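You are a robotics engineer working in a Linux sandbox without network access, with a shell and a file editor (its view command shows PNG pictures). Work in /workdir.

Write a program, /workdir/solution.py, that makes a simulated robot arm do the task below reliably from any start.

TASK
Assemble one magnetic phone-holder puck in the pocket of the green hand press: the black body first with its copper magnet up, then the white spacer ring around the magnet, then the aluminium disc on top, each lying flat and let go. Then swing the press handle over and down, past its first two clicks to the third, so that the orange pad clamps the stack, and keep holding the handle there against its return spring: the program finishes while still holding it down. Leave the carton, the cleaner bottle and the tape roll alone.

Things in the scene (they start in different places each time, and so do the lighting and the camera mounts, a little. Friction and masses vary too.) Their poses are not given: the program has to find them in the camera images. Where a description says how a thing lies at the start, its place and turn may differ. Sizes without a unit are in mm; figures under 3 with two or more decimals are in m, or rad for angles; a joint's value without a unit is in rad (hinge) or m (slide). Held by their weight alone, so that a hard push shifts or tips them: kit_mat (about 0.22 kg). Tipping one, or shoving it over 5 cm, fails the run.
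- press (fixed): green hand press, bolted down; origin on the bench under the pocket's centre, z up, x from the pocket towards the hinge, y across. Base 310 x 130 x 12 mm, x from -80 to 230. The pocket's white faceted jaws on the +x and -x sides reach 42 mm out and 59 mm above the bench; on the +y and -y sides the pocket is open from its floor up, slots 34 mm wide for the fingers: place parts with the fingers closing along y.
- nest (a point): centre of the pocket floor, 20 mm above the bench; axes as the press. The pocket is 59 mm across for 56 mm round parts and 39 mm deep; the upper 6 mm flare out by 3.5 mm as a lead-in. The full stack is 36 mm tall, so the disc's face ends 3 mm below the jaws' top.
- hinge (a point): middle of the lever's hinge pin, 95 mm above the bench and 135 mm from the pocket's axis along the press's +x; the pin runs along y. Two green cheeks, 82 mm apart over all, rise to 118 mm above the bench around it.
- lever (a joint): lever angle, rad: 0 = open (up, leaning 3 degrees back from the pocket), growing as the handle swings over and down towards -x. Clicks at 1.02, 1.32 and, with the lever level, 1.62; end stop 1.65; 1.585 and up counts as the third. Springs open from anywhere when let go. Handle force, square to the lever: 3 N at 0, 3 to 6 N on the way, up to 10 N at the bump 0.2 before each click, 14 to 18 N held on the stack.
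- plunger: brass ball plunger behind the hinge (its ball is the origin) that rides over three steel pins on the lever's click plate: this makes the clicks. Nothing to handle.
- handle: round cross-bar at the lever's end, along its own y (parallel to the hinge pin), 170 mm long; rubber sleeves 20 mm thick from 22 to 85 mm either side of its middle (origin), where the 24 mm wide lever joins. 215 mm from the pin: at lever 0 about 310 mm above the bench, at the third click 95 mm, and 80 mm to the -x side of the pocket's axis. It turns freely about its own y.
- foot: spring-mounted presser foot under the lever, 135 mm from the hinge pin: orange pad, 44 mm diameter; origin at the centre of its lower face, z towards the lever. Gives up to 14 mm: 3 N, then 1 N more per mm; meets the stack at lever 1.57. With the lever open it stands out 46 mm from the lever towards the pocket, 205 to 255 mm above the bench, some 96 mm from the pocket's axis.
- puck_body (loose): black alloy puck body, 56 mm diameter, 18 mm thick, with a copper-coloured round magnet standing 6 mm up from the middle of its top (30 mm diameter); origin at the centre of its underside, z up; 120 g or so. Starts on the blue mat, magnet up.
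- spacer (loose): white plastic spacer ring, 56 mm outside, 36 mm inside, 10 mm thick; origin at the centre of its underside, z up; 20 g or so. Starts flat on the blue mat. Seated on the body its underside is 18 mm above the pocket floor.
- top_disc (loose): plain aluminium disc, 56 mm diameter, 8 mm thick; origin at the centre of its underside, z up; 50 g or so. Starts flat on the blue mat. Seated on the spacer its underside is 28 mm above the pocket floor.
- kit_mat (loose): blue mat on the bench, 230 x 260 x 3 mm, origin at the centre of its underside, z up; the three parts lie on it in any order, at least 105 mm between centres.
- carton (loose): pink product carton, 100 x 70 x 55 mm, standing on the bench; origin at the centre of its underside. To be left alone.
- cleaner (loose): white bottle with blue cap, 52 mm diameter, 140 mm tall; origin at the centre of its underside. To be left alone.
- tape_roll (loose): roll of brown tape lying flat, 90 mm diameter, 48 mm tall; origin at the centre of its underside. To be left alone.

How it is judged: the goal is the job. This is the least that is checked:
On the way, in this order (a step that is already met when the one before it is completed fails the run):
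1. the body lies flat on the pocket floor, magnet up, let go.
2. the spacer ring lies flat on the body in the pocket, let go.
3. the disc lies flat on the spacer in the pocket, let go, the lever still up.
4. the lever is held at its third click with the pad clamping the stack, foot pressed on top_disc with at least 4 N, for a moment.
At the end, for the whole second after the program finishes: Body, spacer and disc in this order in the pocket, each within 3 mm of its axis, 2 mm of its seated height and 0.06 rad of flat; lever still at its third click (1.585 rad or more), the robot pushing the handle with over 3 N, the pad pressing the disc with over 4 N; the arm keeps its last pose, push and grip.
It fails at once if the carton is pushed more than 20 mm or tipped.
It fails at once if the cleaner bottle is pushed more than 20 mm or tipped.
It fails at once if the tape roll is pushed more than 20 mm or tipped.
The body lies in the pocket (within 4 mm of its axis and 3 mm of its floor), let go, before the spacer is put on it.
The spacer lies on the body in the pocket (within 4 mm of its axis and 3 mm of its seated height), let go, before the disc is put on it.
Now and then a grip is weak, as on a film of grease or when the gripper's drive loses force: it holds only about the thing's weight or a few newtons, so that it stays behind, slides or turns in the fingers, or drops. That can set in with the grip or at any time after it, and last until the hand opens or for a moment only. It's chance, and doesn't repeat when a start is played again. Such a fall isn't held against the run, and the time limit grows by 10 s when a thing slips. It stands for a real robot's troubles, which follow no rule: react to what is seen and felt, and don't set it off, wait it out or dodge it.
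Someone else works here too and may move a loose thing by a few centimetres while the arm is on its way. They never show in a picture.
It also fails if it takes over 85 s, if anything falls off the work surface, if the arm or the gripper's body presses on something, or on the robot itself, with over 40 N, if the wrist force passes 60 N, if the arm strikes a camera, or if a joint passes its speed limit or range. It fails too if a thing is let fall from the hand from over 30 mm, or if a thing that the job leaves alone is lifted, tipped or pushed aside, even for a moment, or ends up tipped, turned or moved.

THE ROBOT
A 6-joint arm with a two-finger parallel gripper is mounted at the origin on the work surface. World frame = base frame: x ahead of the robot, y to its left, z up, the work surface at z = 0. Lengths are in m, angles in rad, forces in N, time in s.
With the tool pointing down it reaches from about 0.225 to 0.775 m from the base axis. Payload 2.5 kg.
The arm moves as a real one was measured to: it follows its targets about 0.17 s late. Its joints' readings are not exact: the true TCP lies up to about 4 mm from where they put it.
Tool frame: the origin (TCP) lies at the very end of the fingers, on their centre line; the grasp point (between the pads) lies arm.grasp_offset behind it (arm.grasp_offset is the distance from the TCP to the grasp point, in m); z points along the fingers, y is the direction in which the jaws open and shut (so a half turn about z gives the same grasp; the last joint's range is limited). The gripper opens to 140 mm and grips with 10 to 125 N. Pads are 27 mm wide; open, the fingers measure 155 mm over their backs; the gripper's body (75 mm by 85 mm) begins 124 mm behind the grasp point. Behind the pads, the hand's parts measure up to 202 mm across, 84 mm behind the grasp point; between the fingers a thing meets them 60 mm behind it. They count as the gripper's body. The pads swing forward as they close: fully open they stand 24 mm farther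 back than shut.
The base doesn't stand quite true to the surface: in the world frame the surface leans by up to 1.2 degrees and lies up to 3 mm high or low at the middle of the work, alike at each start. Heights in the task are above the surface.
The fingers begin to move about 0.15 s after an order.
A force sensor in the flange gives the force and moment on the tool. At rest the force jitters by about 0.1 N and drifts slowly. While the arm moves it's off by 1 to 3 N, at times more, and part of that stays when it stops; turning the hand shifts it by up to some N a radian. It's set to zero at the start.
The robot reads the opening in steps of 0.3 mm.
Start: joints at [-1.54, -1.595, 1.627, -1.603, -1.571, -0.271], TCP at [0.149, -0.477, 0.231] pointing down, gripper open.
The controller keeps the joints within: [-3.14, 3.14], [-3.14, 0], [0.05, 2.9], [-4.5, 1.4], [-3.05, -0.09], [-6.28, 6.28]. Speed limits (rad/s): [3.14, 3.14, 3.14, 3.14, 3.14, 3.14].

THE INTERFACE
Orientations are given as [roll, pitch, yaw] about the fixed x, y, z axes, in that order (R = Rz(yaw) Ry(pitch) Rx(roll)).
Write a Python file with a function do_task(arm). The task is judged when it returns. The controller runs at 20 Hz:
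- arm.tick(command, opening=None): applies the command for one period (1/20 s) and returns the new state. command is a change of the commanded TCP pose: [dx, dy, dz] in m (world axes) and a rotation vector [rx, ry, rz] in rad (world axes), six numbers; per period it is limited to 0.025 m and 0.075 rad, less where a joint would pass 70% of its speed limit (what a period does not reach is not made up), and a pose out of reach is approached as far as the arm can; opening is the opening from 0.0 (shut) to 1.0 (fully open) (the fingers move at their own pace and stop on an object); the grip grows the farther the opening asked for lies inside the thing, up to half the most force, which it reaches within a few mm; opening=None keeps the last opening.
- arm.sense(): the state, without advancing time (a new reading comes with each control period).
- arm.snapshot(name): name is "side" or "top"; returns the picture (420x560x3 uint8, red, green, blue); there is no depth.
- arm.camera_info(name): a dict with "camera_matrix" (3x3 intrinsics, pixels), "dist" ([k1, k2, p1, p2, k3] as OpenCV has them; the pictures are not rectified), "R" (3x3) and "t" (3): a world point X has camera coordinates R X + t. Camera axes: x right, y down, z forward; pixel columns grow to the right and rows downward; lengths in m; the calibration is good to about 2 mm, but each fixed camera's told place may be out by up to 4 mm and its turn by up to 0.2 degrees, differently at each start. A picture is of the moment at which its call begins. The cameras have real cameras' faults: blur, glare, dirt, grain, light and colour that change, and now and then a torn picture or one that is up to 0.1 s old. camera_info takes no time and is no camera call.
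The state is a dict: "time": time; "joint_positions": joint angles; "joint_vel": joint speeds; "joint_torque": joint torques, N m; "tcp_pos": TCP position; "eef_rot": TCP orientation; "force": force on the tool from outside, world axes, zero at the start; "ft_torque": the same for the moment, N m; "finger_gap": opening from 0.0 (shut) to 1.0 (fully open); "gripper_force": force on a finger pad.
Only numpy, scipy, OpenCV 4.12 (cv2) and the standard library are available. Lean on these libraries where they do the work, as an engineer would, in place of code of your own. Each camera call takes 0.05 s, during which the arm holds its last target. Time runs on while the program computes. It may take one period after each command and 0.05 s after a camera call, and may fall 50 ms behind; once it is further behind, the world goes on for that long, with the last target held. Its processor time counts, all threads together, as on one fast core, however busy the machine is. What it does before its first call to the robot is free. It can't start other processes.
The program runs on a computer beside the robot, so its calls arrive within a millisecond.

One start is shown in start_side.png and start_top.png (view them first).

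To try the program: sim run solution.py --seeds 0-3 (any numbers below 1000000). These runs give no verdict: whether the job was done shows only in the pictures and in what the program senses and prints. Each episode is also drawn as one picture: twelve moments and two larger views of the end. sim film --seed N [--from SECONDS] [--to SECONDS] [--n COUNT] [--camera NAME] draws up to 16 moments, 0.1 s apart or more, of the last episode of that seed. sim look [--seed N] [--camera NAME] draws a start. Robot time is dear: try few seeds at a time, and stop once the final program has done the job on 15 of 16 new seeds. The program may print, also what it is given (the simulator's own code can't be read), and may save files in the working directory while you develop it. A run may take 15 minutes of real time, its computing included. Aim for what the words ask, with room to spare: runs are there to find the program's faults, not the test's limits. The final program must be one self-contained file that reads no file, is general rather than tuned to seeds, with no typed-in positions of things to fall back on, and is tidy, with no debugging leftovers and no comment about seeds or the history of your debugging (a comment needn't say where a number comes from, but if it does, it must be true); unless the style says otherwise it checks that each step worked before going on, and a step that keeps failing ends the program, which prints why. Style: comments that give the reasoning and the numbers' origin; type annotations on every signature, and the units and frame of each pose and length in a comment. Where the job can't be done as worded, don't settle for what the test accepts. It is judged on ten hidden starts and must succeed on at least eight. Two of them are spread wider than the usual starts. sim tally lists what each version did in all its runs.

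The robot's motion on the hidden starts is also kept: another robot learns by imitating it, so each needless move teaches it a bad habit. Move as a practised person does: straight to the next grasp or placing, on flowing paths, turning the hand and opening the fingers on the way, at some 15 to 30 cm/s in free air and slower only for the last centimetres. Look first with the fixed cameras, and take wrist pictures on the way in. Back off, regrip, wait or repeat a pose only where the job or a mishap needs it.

```bash
cd /workdir; ls -la; sim --help; nproc; python3 -V
```

View /workdir/start_side.png

View /workdir/start_top.png

```text
total 760
drwxr-xr-x  3 agent agent   4096 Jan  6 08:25 .
drwxr-xr-x 23 root  root    4096 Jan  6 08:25 ..
drwxr-xr-x  2 agent agent   4096 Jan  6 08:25 pics
-rw-r--r--  1 agent agent 457952 Jan  1  1970 start_side.png
-rw-r--r--  1 agent agent 305398 Jan  1  1970 start_top.png
usage: sim [-h] {run,look,film,tally} ...

positional arguments:
  {run,look,film,tally}

options:
  -h, --help            show this help message and exit
4
Python 3.13.15
```

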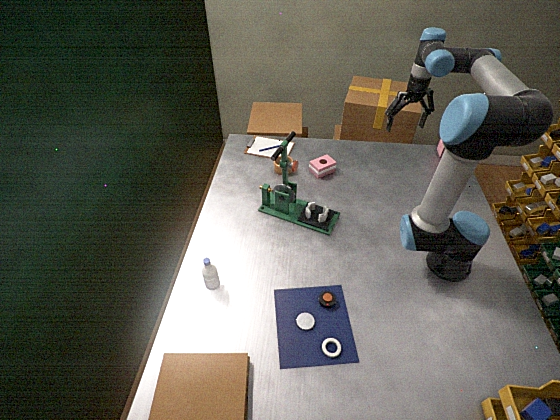

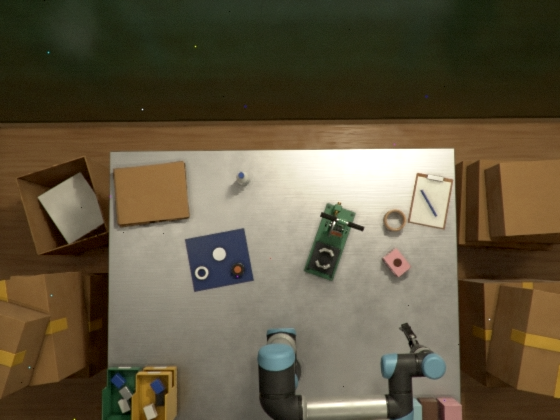

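```bash
cd /workdir; for c in run look film tally; do sim $c --help; done; ls -la pics; sim tally; python3 -c "
import numpy, scipy, cv2; print(numpy.__version__, scipy.__version__, cv2.__version__)"; pip list 2>/dev/null
```

```bash
cd /workdir; python3 -c "
import cv2
a=cv2.imread('start_top.png');b=cv2.imread('start_side.png')
a=cv2.resize(a[170:320,170:430],None,fx=5,fy=5,interpolation=cv2.INTER_CUBIC)
b=cv2.resize(b[115:375,180:440],None,fx=5,fy=5,interpolation=cv2.INTER_CUBIC)
cv2.imwrite('/tmp/a.png',a);cv2.imwrite('/tmp/b.png',b)"
```

View /tmp/a.png

View /tmp/b.png

```text
usage: sim run [-h] [--seeds SEEDS] [--film] program

positional arguments:
  program

options:
  -h, --help     show this help message and exit
  --seeds SEEDS
  --film
usage: sim look [-h] [--seed SEED] [--camera CAMERA]

options:
  -h, --help       show this help message and exit
  --seed SEED
  --camera CAMERA
usage: sim film [-h] [--seed SEED] [--from START] [--to STOP] [--n N]
                [--camera CAMERA]

options:
  -h, --help       show this help message and exit
  --seed SEED
  --from START
  --to STOP
  --n N
  --camera CAMERA
usage: sim tally [-h] [program]

positional arguments:
  program

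options:
  -h, --help  show this help message and exit
total 8
drwxr-xr-x 2 agent agent 4096 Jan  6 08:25 .
drwxr-xr-x 3 agent agent 4096 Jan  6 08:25 ..
no runs yet
2.3.5 1.16.1 4.12.0
```

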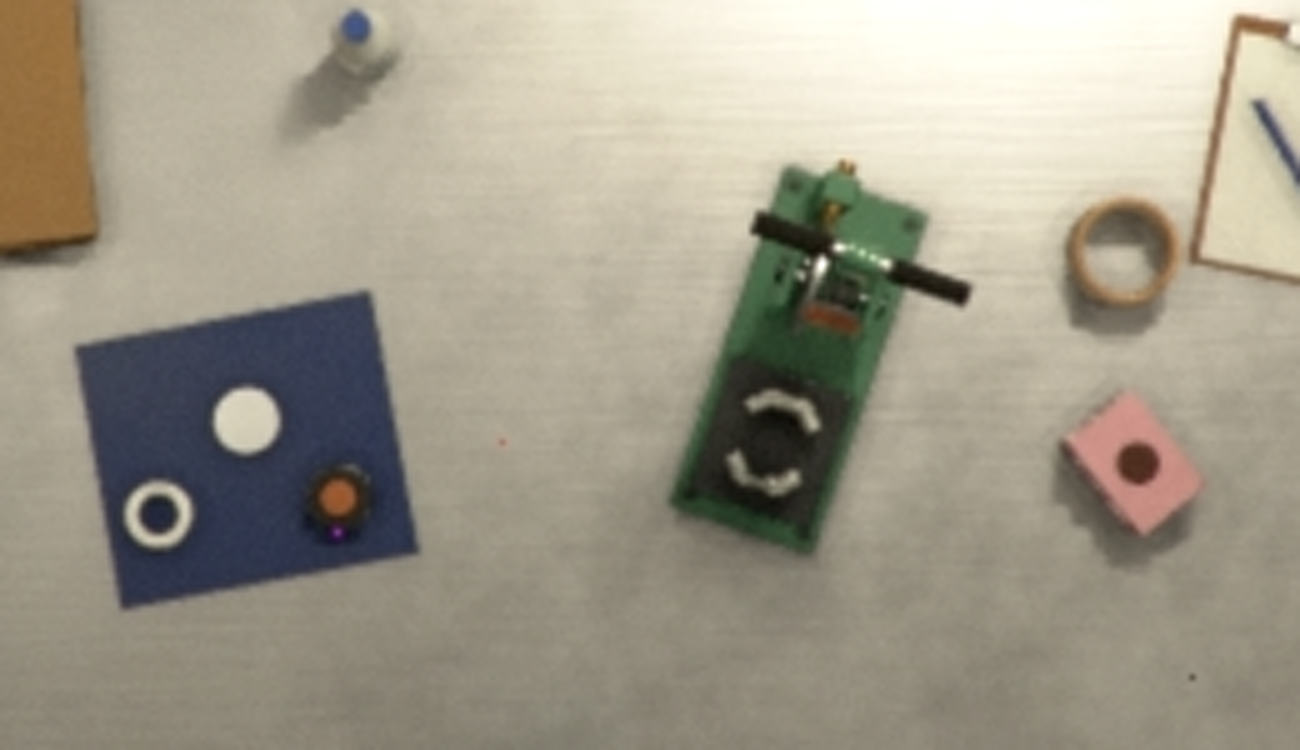

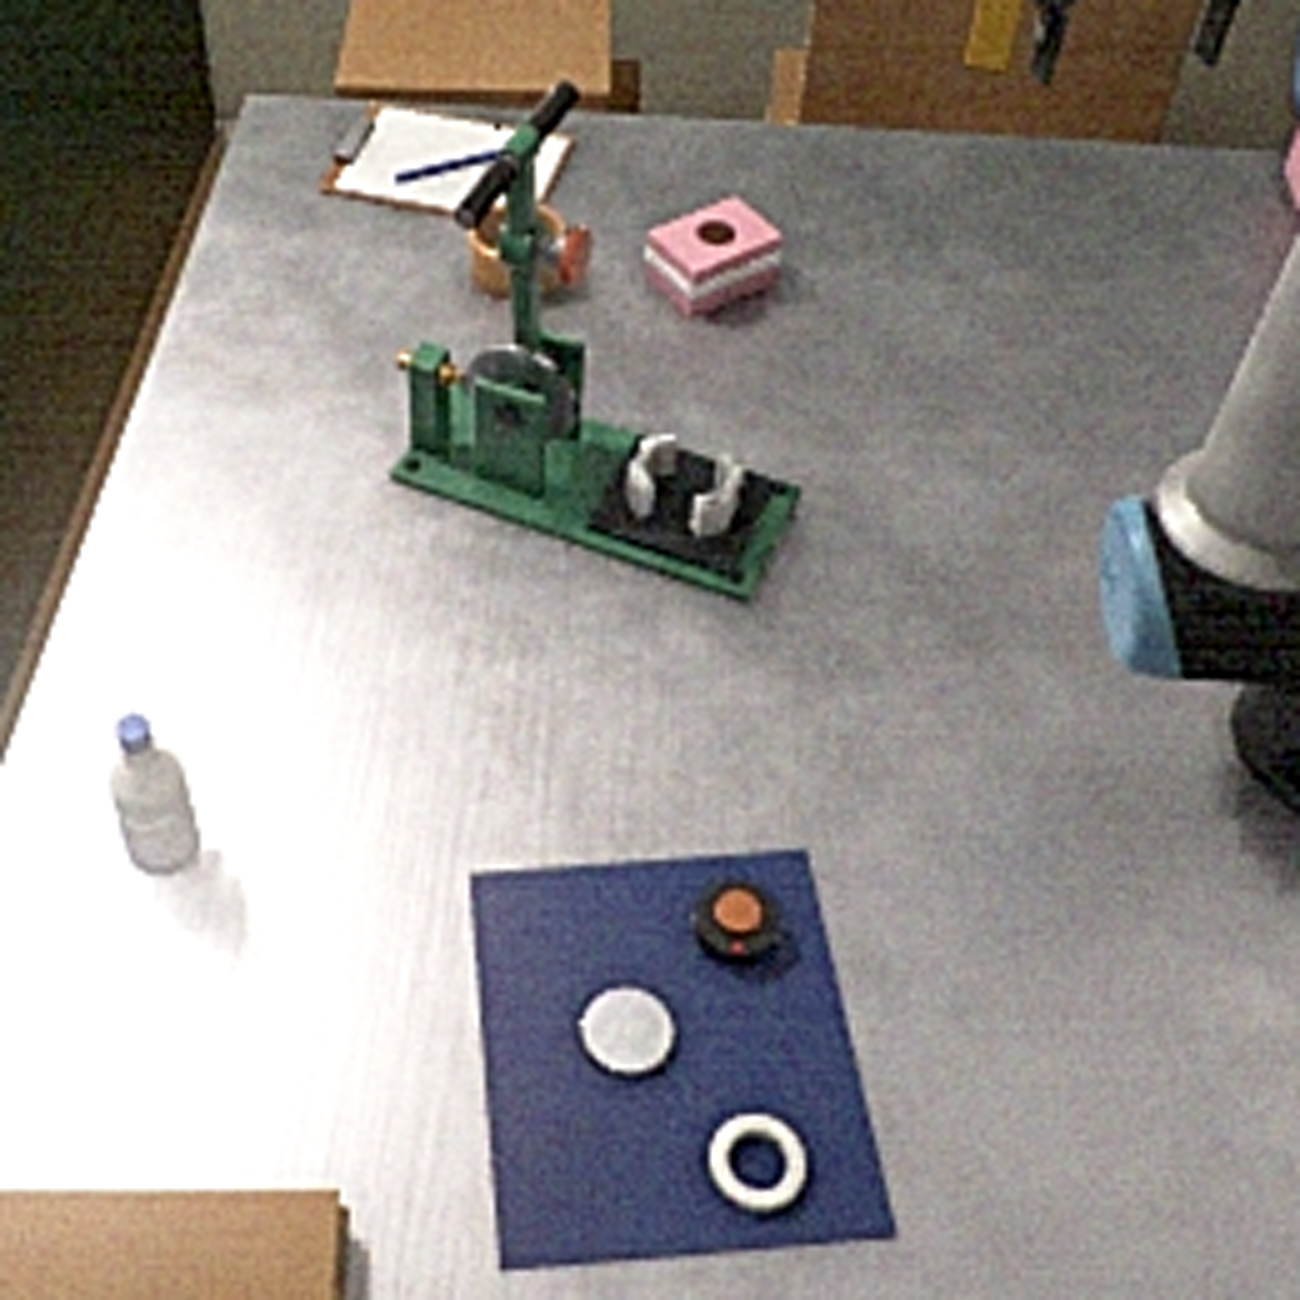

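```bash
cd /workdir; mkdir -p dev/data; cat > dev/grab.py <<'E'
import numpy as np, pickle, time, os
def do_task(arm):
    d={'info':{n:arm.camera_info(n) for n in('top','side')},'state':arm.sense(),'go':arm.grasp_offset}
    d['img']={n:[arm.snapshot(n) for _ in range(4)] for n in ('top','side')}
    k=len(os.listdir('/workdir/dev/data'))
    pickle.dump(d,open(f'/workdir/dev/data/s{k}.pkl','wb'))
    print(k,d['info'],d['state'],d['go'],[a for a in dir(arm) if not a.startswith('_')])
E
time sim run dev/grab.py --seeds 0; sim look --seed 1; ls pics dev/data
```

```text
seed 0: ran (1.7 s)
  peaks (forces smoothed over 0.04 s; joint_speed as a share of its limit): {'wrist_N': 0.02, 'joint_speed': 0.0}
  printed:
    0 {'top': {'camera_matrix': array([[532.35      ,   0.        , 284.86666667],
           [  0.        , 532.35      , 227.        ],
           [  0.        ,   0.        ,   1.        ]]), 'dist': array([-0.0055,  0.    ,  0.    ,  0.    ,  0.    ]), 'R': array([[-0.00595337, -0.99997803, -0.00291459],
           [-0.99903753,  0.00607438, -0.04344086],
           [ 0.04345761,  0.00265317, -0.99905175]]), 't': array([-0.03394561,  0.61683815,  2.24424958])}, 'side': {'camera_matrix': array([[342.83375,   0.     , 279.4825 ],
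           [  0.     , 342.37875, 208.345  ],
           [  0.     ,   0.     ,   1.     ]]), 'dist': array([-0.05131,  0.06301, -0.00028,  0.00131, -0.0217 ]), 'R': array([[-0.99326613, -0.11226645,  0.02861174],
           [-0.09934806,  0.6983141 , -0.70886344],
           [ 0.0596016 , -0.70693257, -0.7047652 ]]), 't': array([0.5971825 , 0.219758  , 1.21077391])}} {'time': 0.0, 'joint_positions': array([-1.540296, -1.5945  ,  1.6272  , -1.6035  , -1.5708  , -0.271308]), 'joint_vel': array([ 4.06284988e-04, -2.72903347e-04, -9.29353853e-04,  9.06417263e-05,
           -7.64628521e-04,  1.63413902e-04]), 'joint_torque': array([ 2.87647642e-01, -2.25924768e+01, -2.37111081e+01, -2.65467789e+00,
            2.75895905e-02,  4.22657487e-03]), 'tcp_pos': array([ 0.14862671, -0.47740816,  0.23119886]), 'eef_rot': array([ 3.14158813e+00, -2.55445470e-06, -1.26898800e+00]), 'force': array([0., 0., 0.]), 'ft_torque': array([-3.23651807e-05, -4.55388432e-04,  2.75469198e-04]), 'gripper_force': 0.0, 'finger_gap': 0.9989571428571428} 0.0188 ['MotionError', 'camera_info', 'grasp_offset', 'sense', 'snapshot', 'tick']
1 run
picture: /workdir/pics/look_1.png
dev/data:
s0.pkl

pics:
look_1.png

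real	0m4.712s
user	0m0.027s
sys	0m0.004s
```

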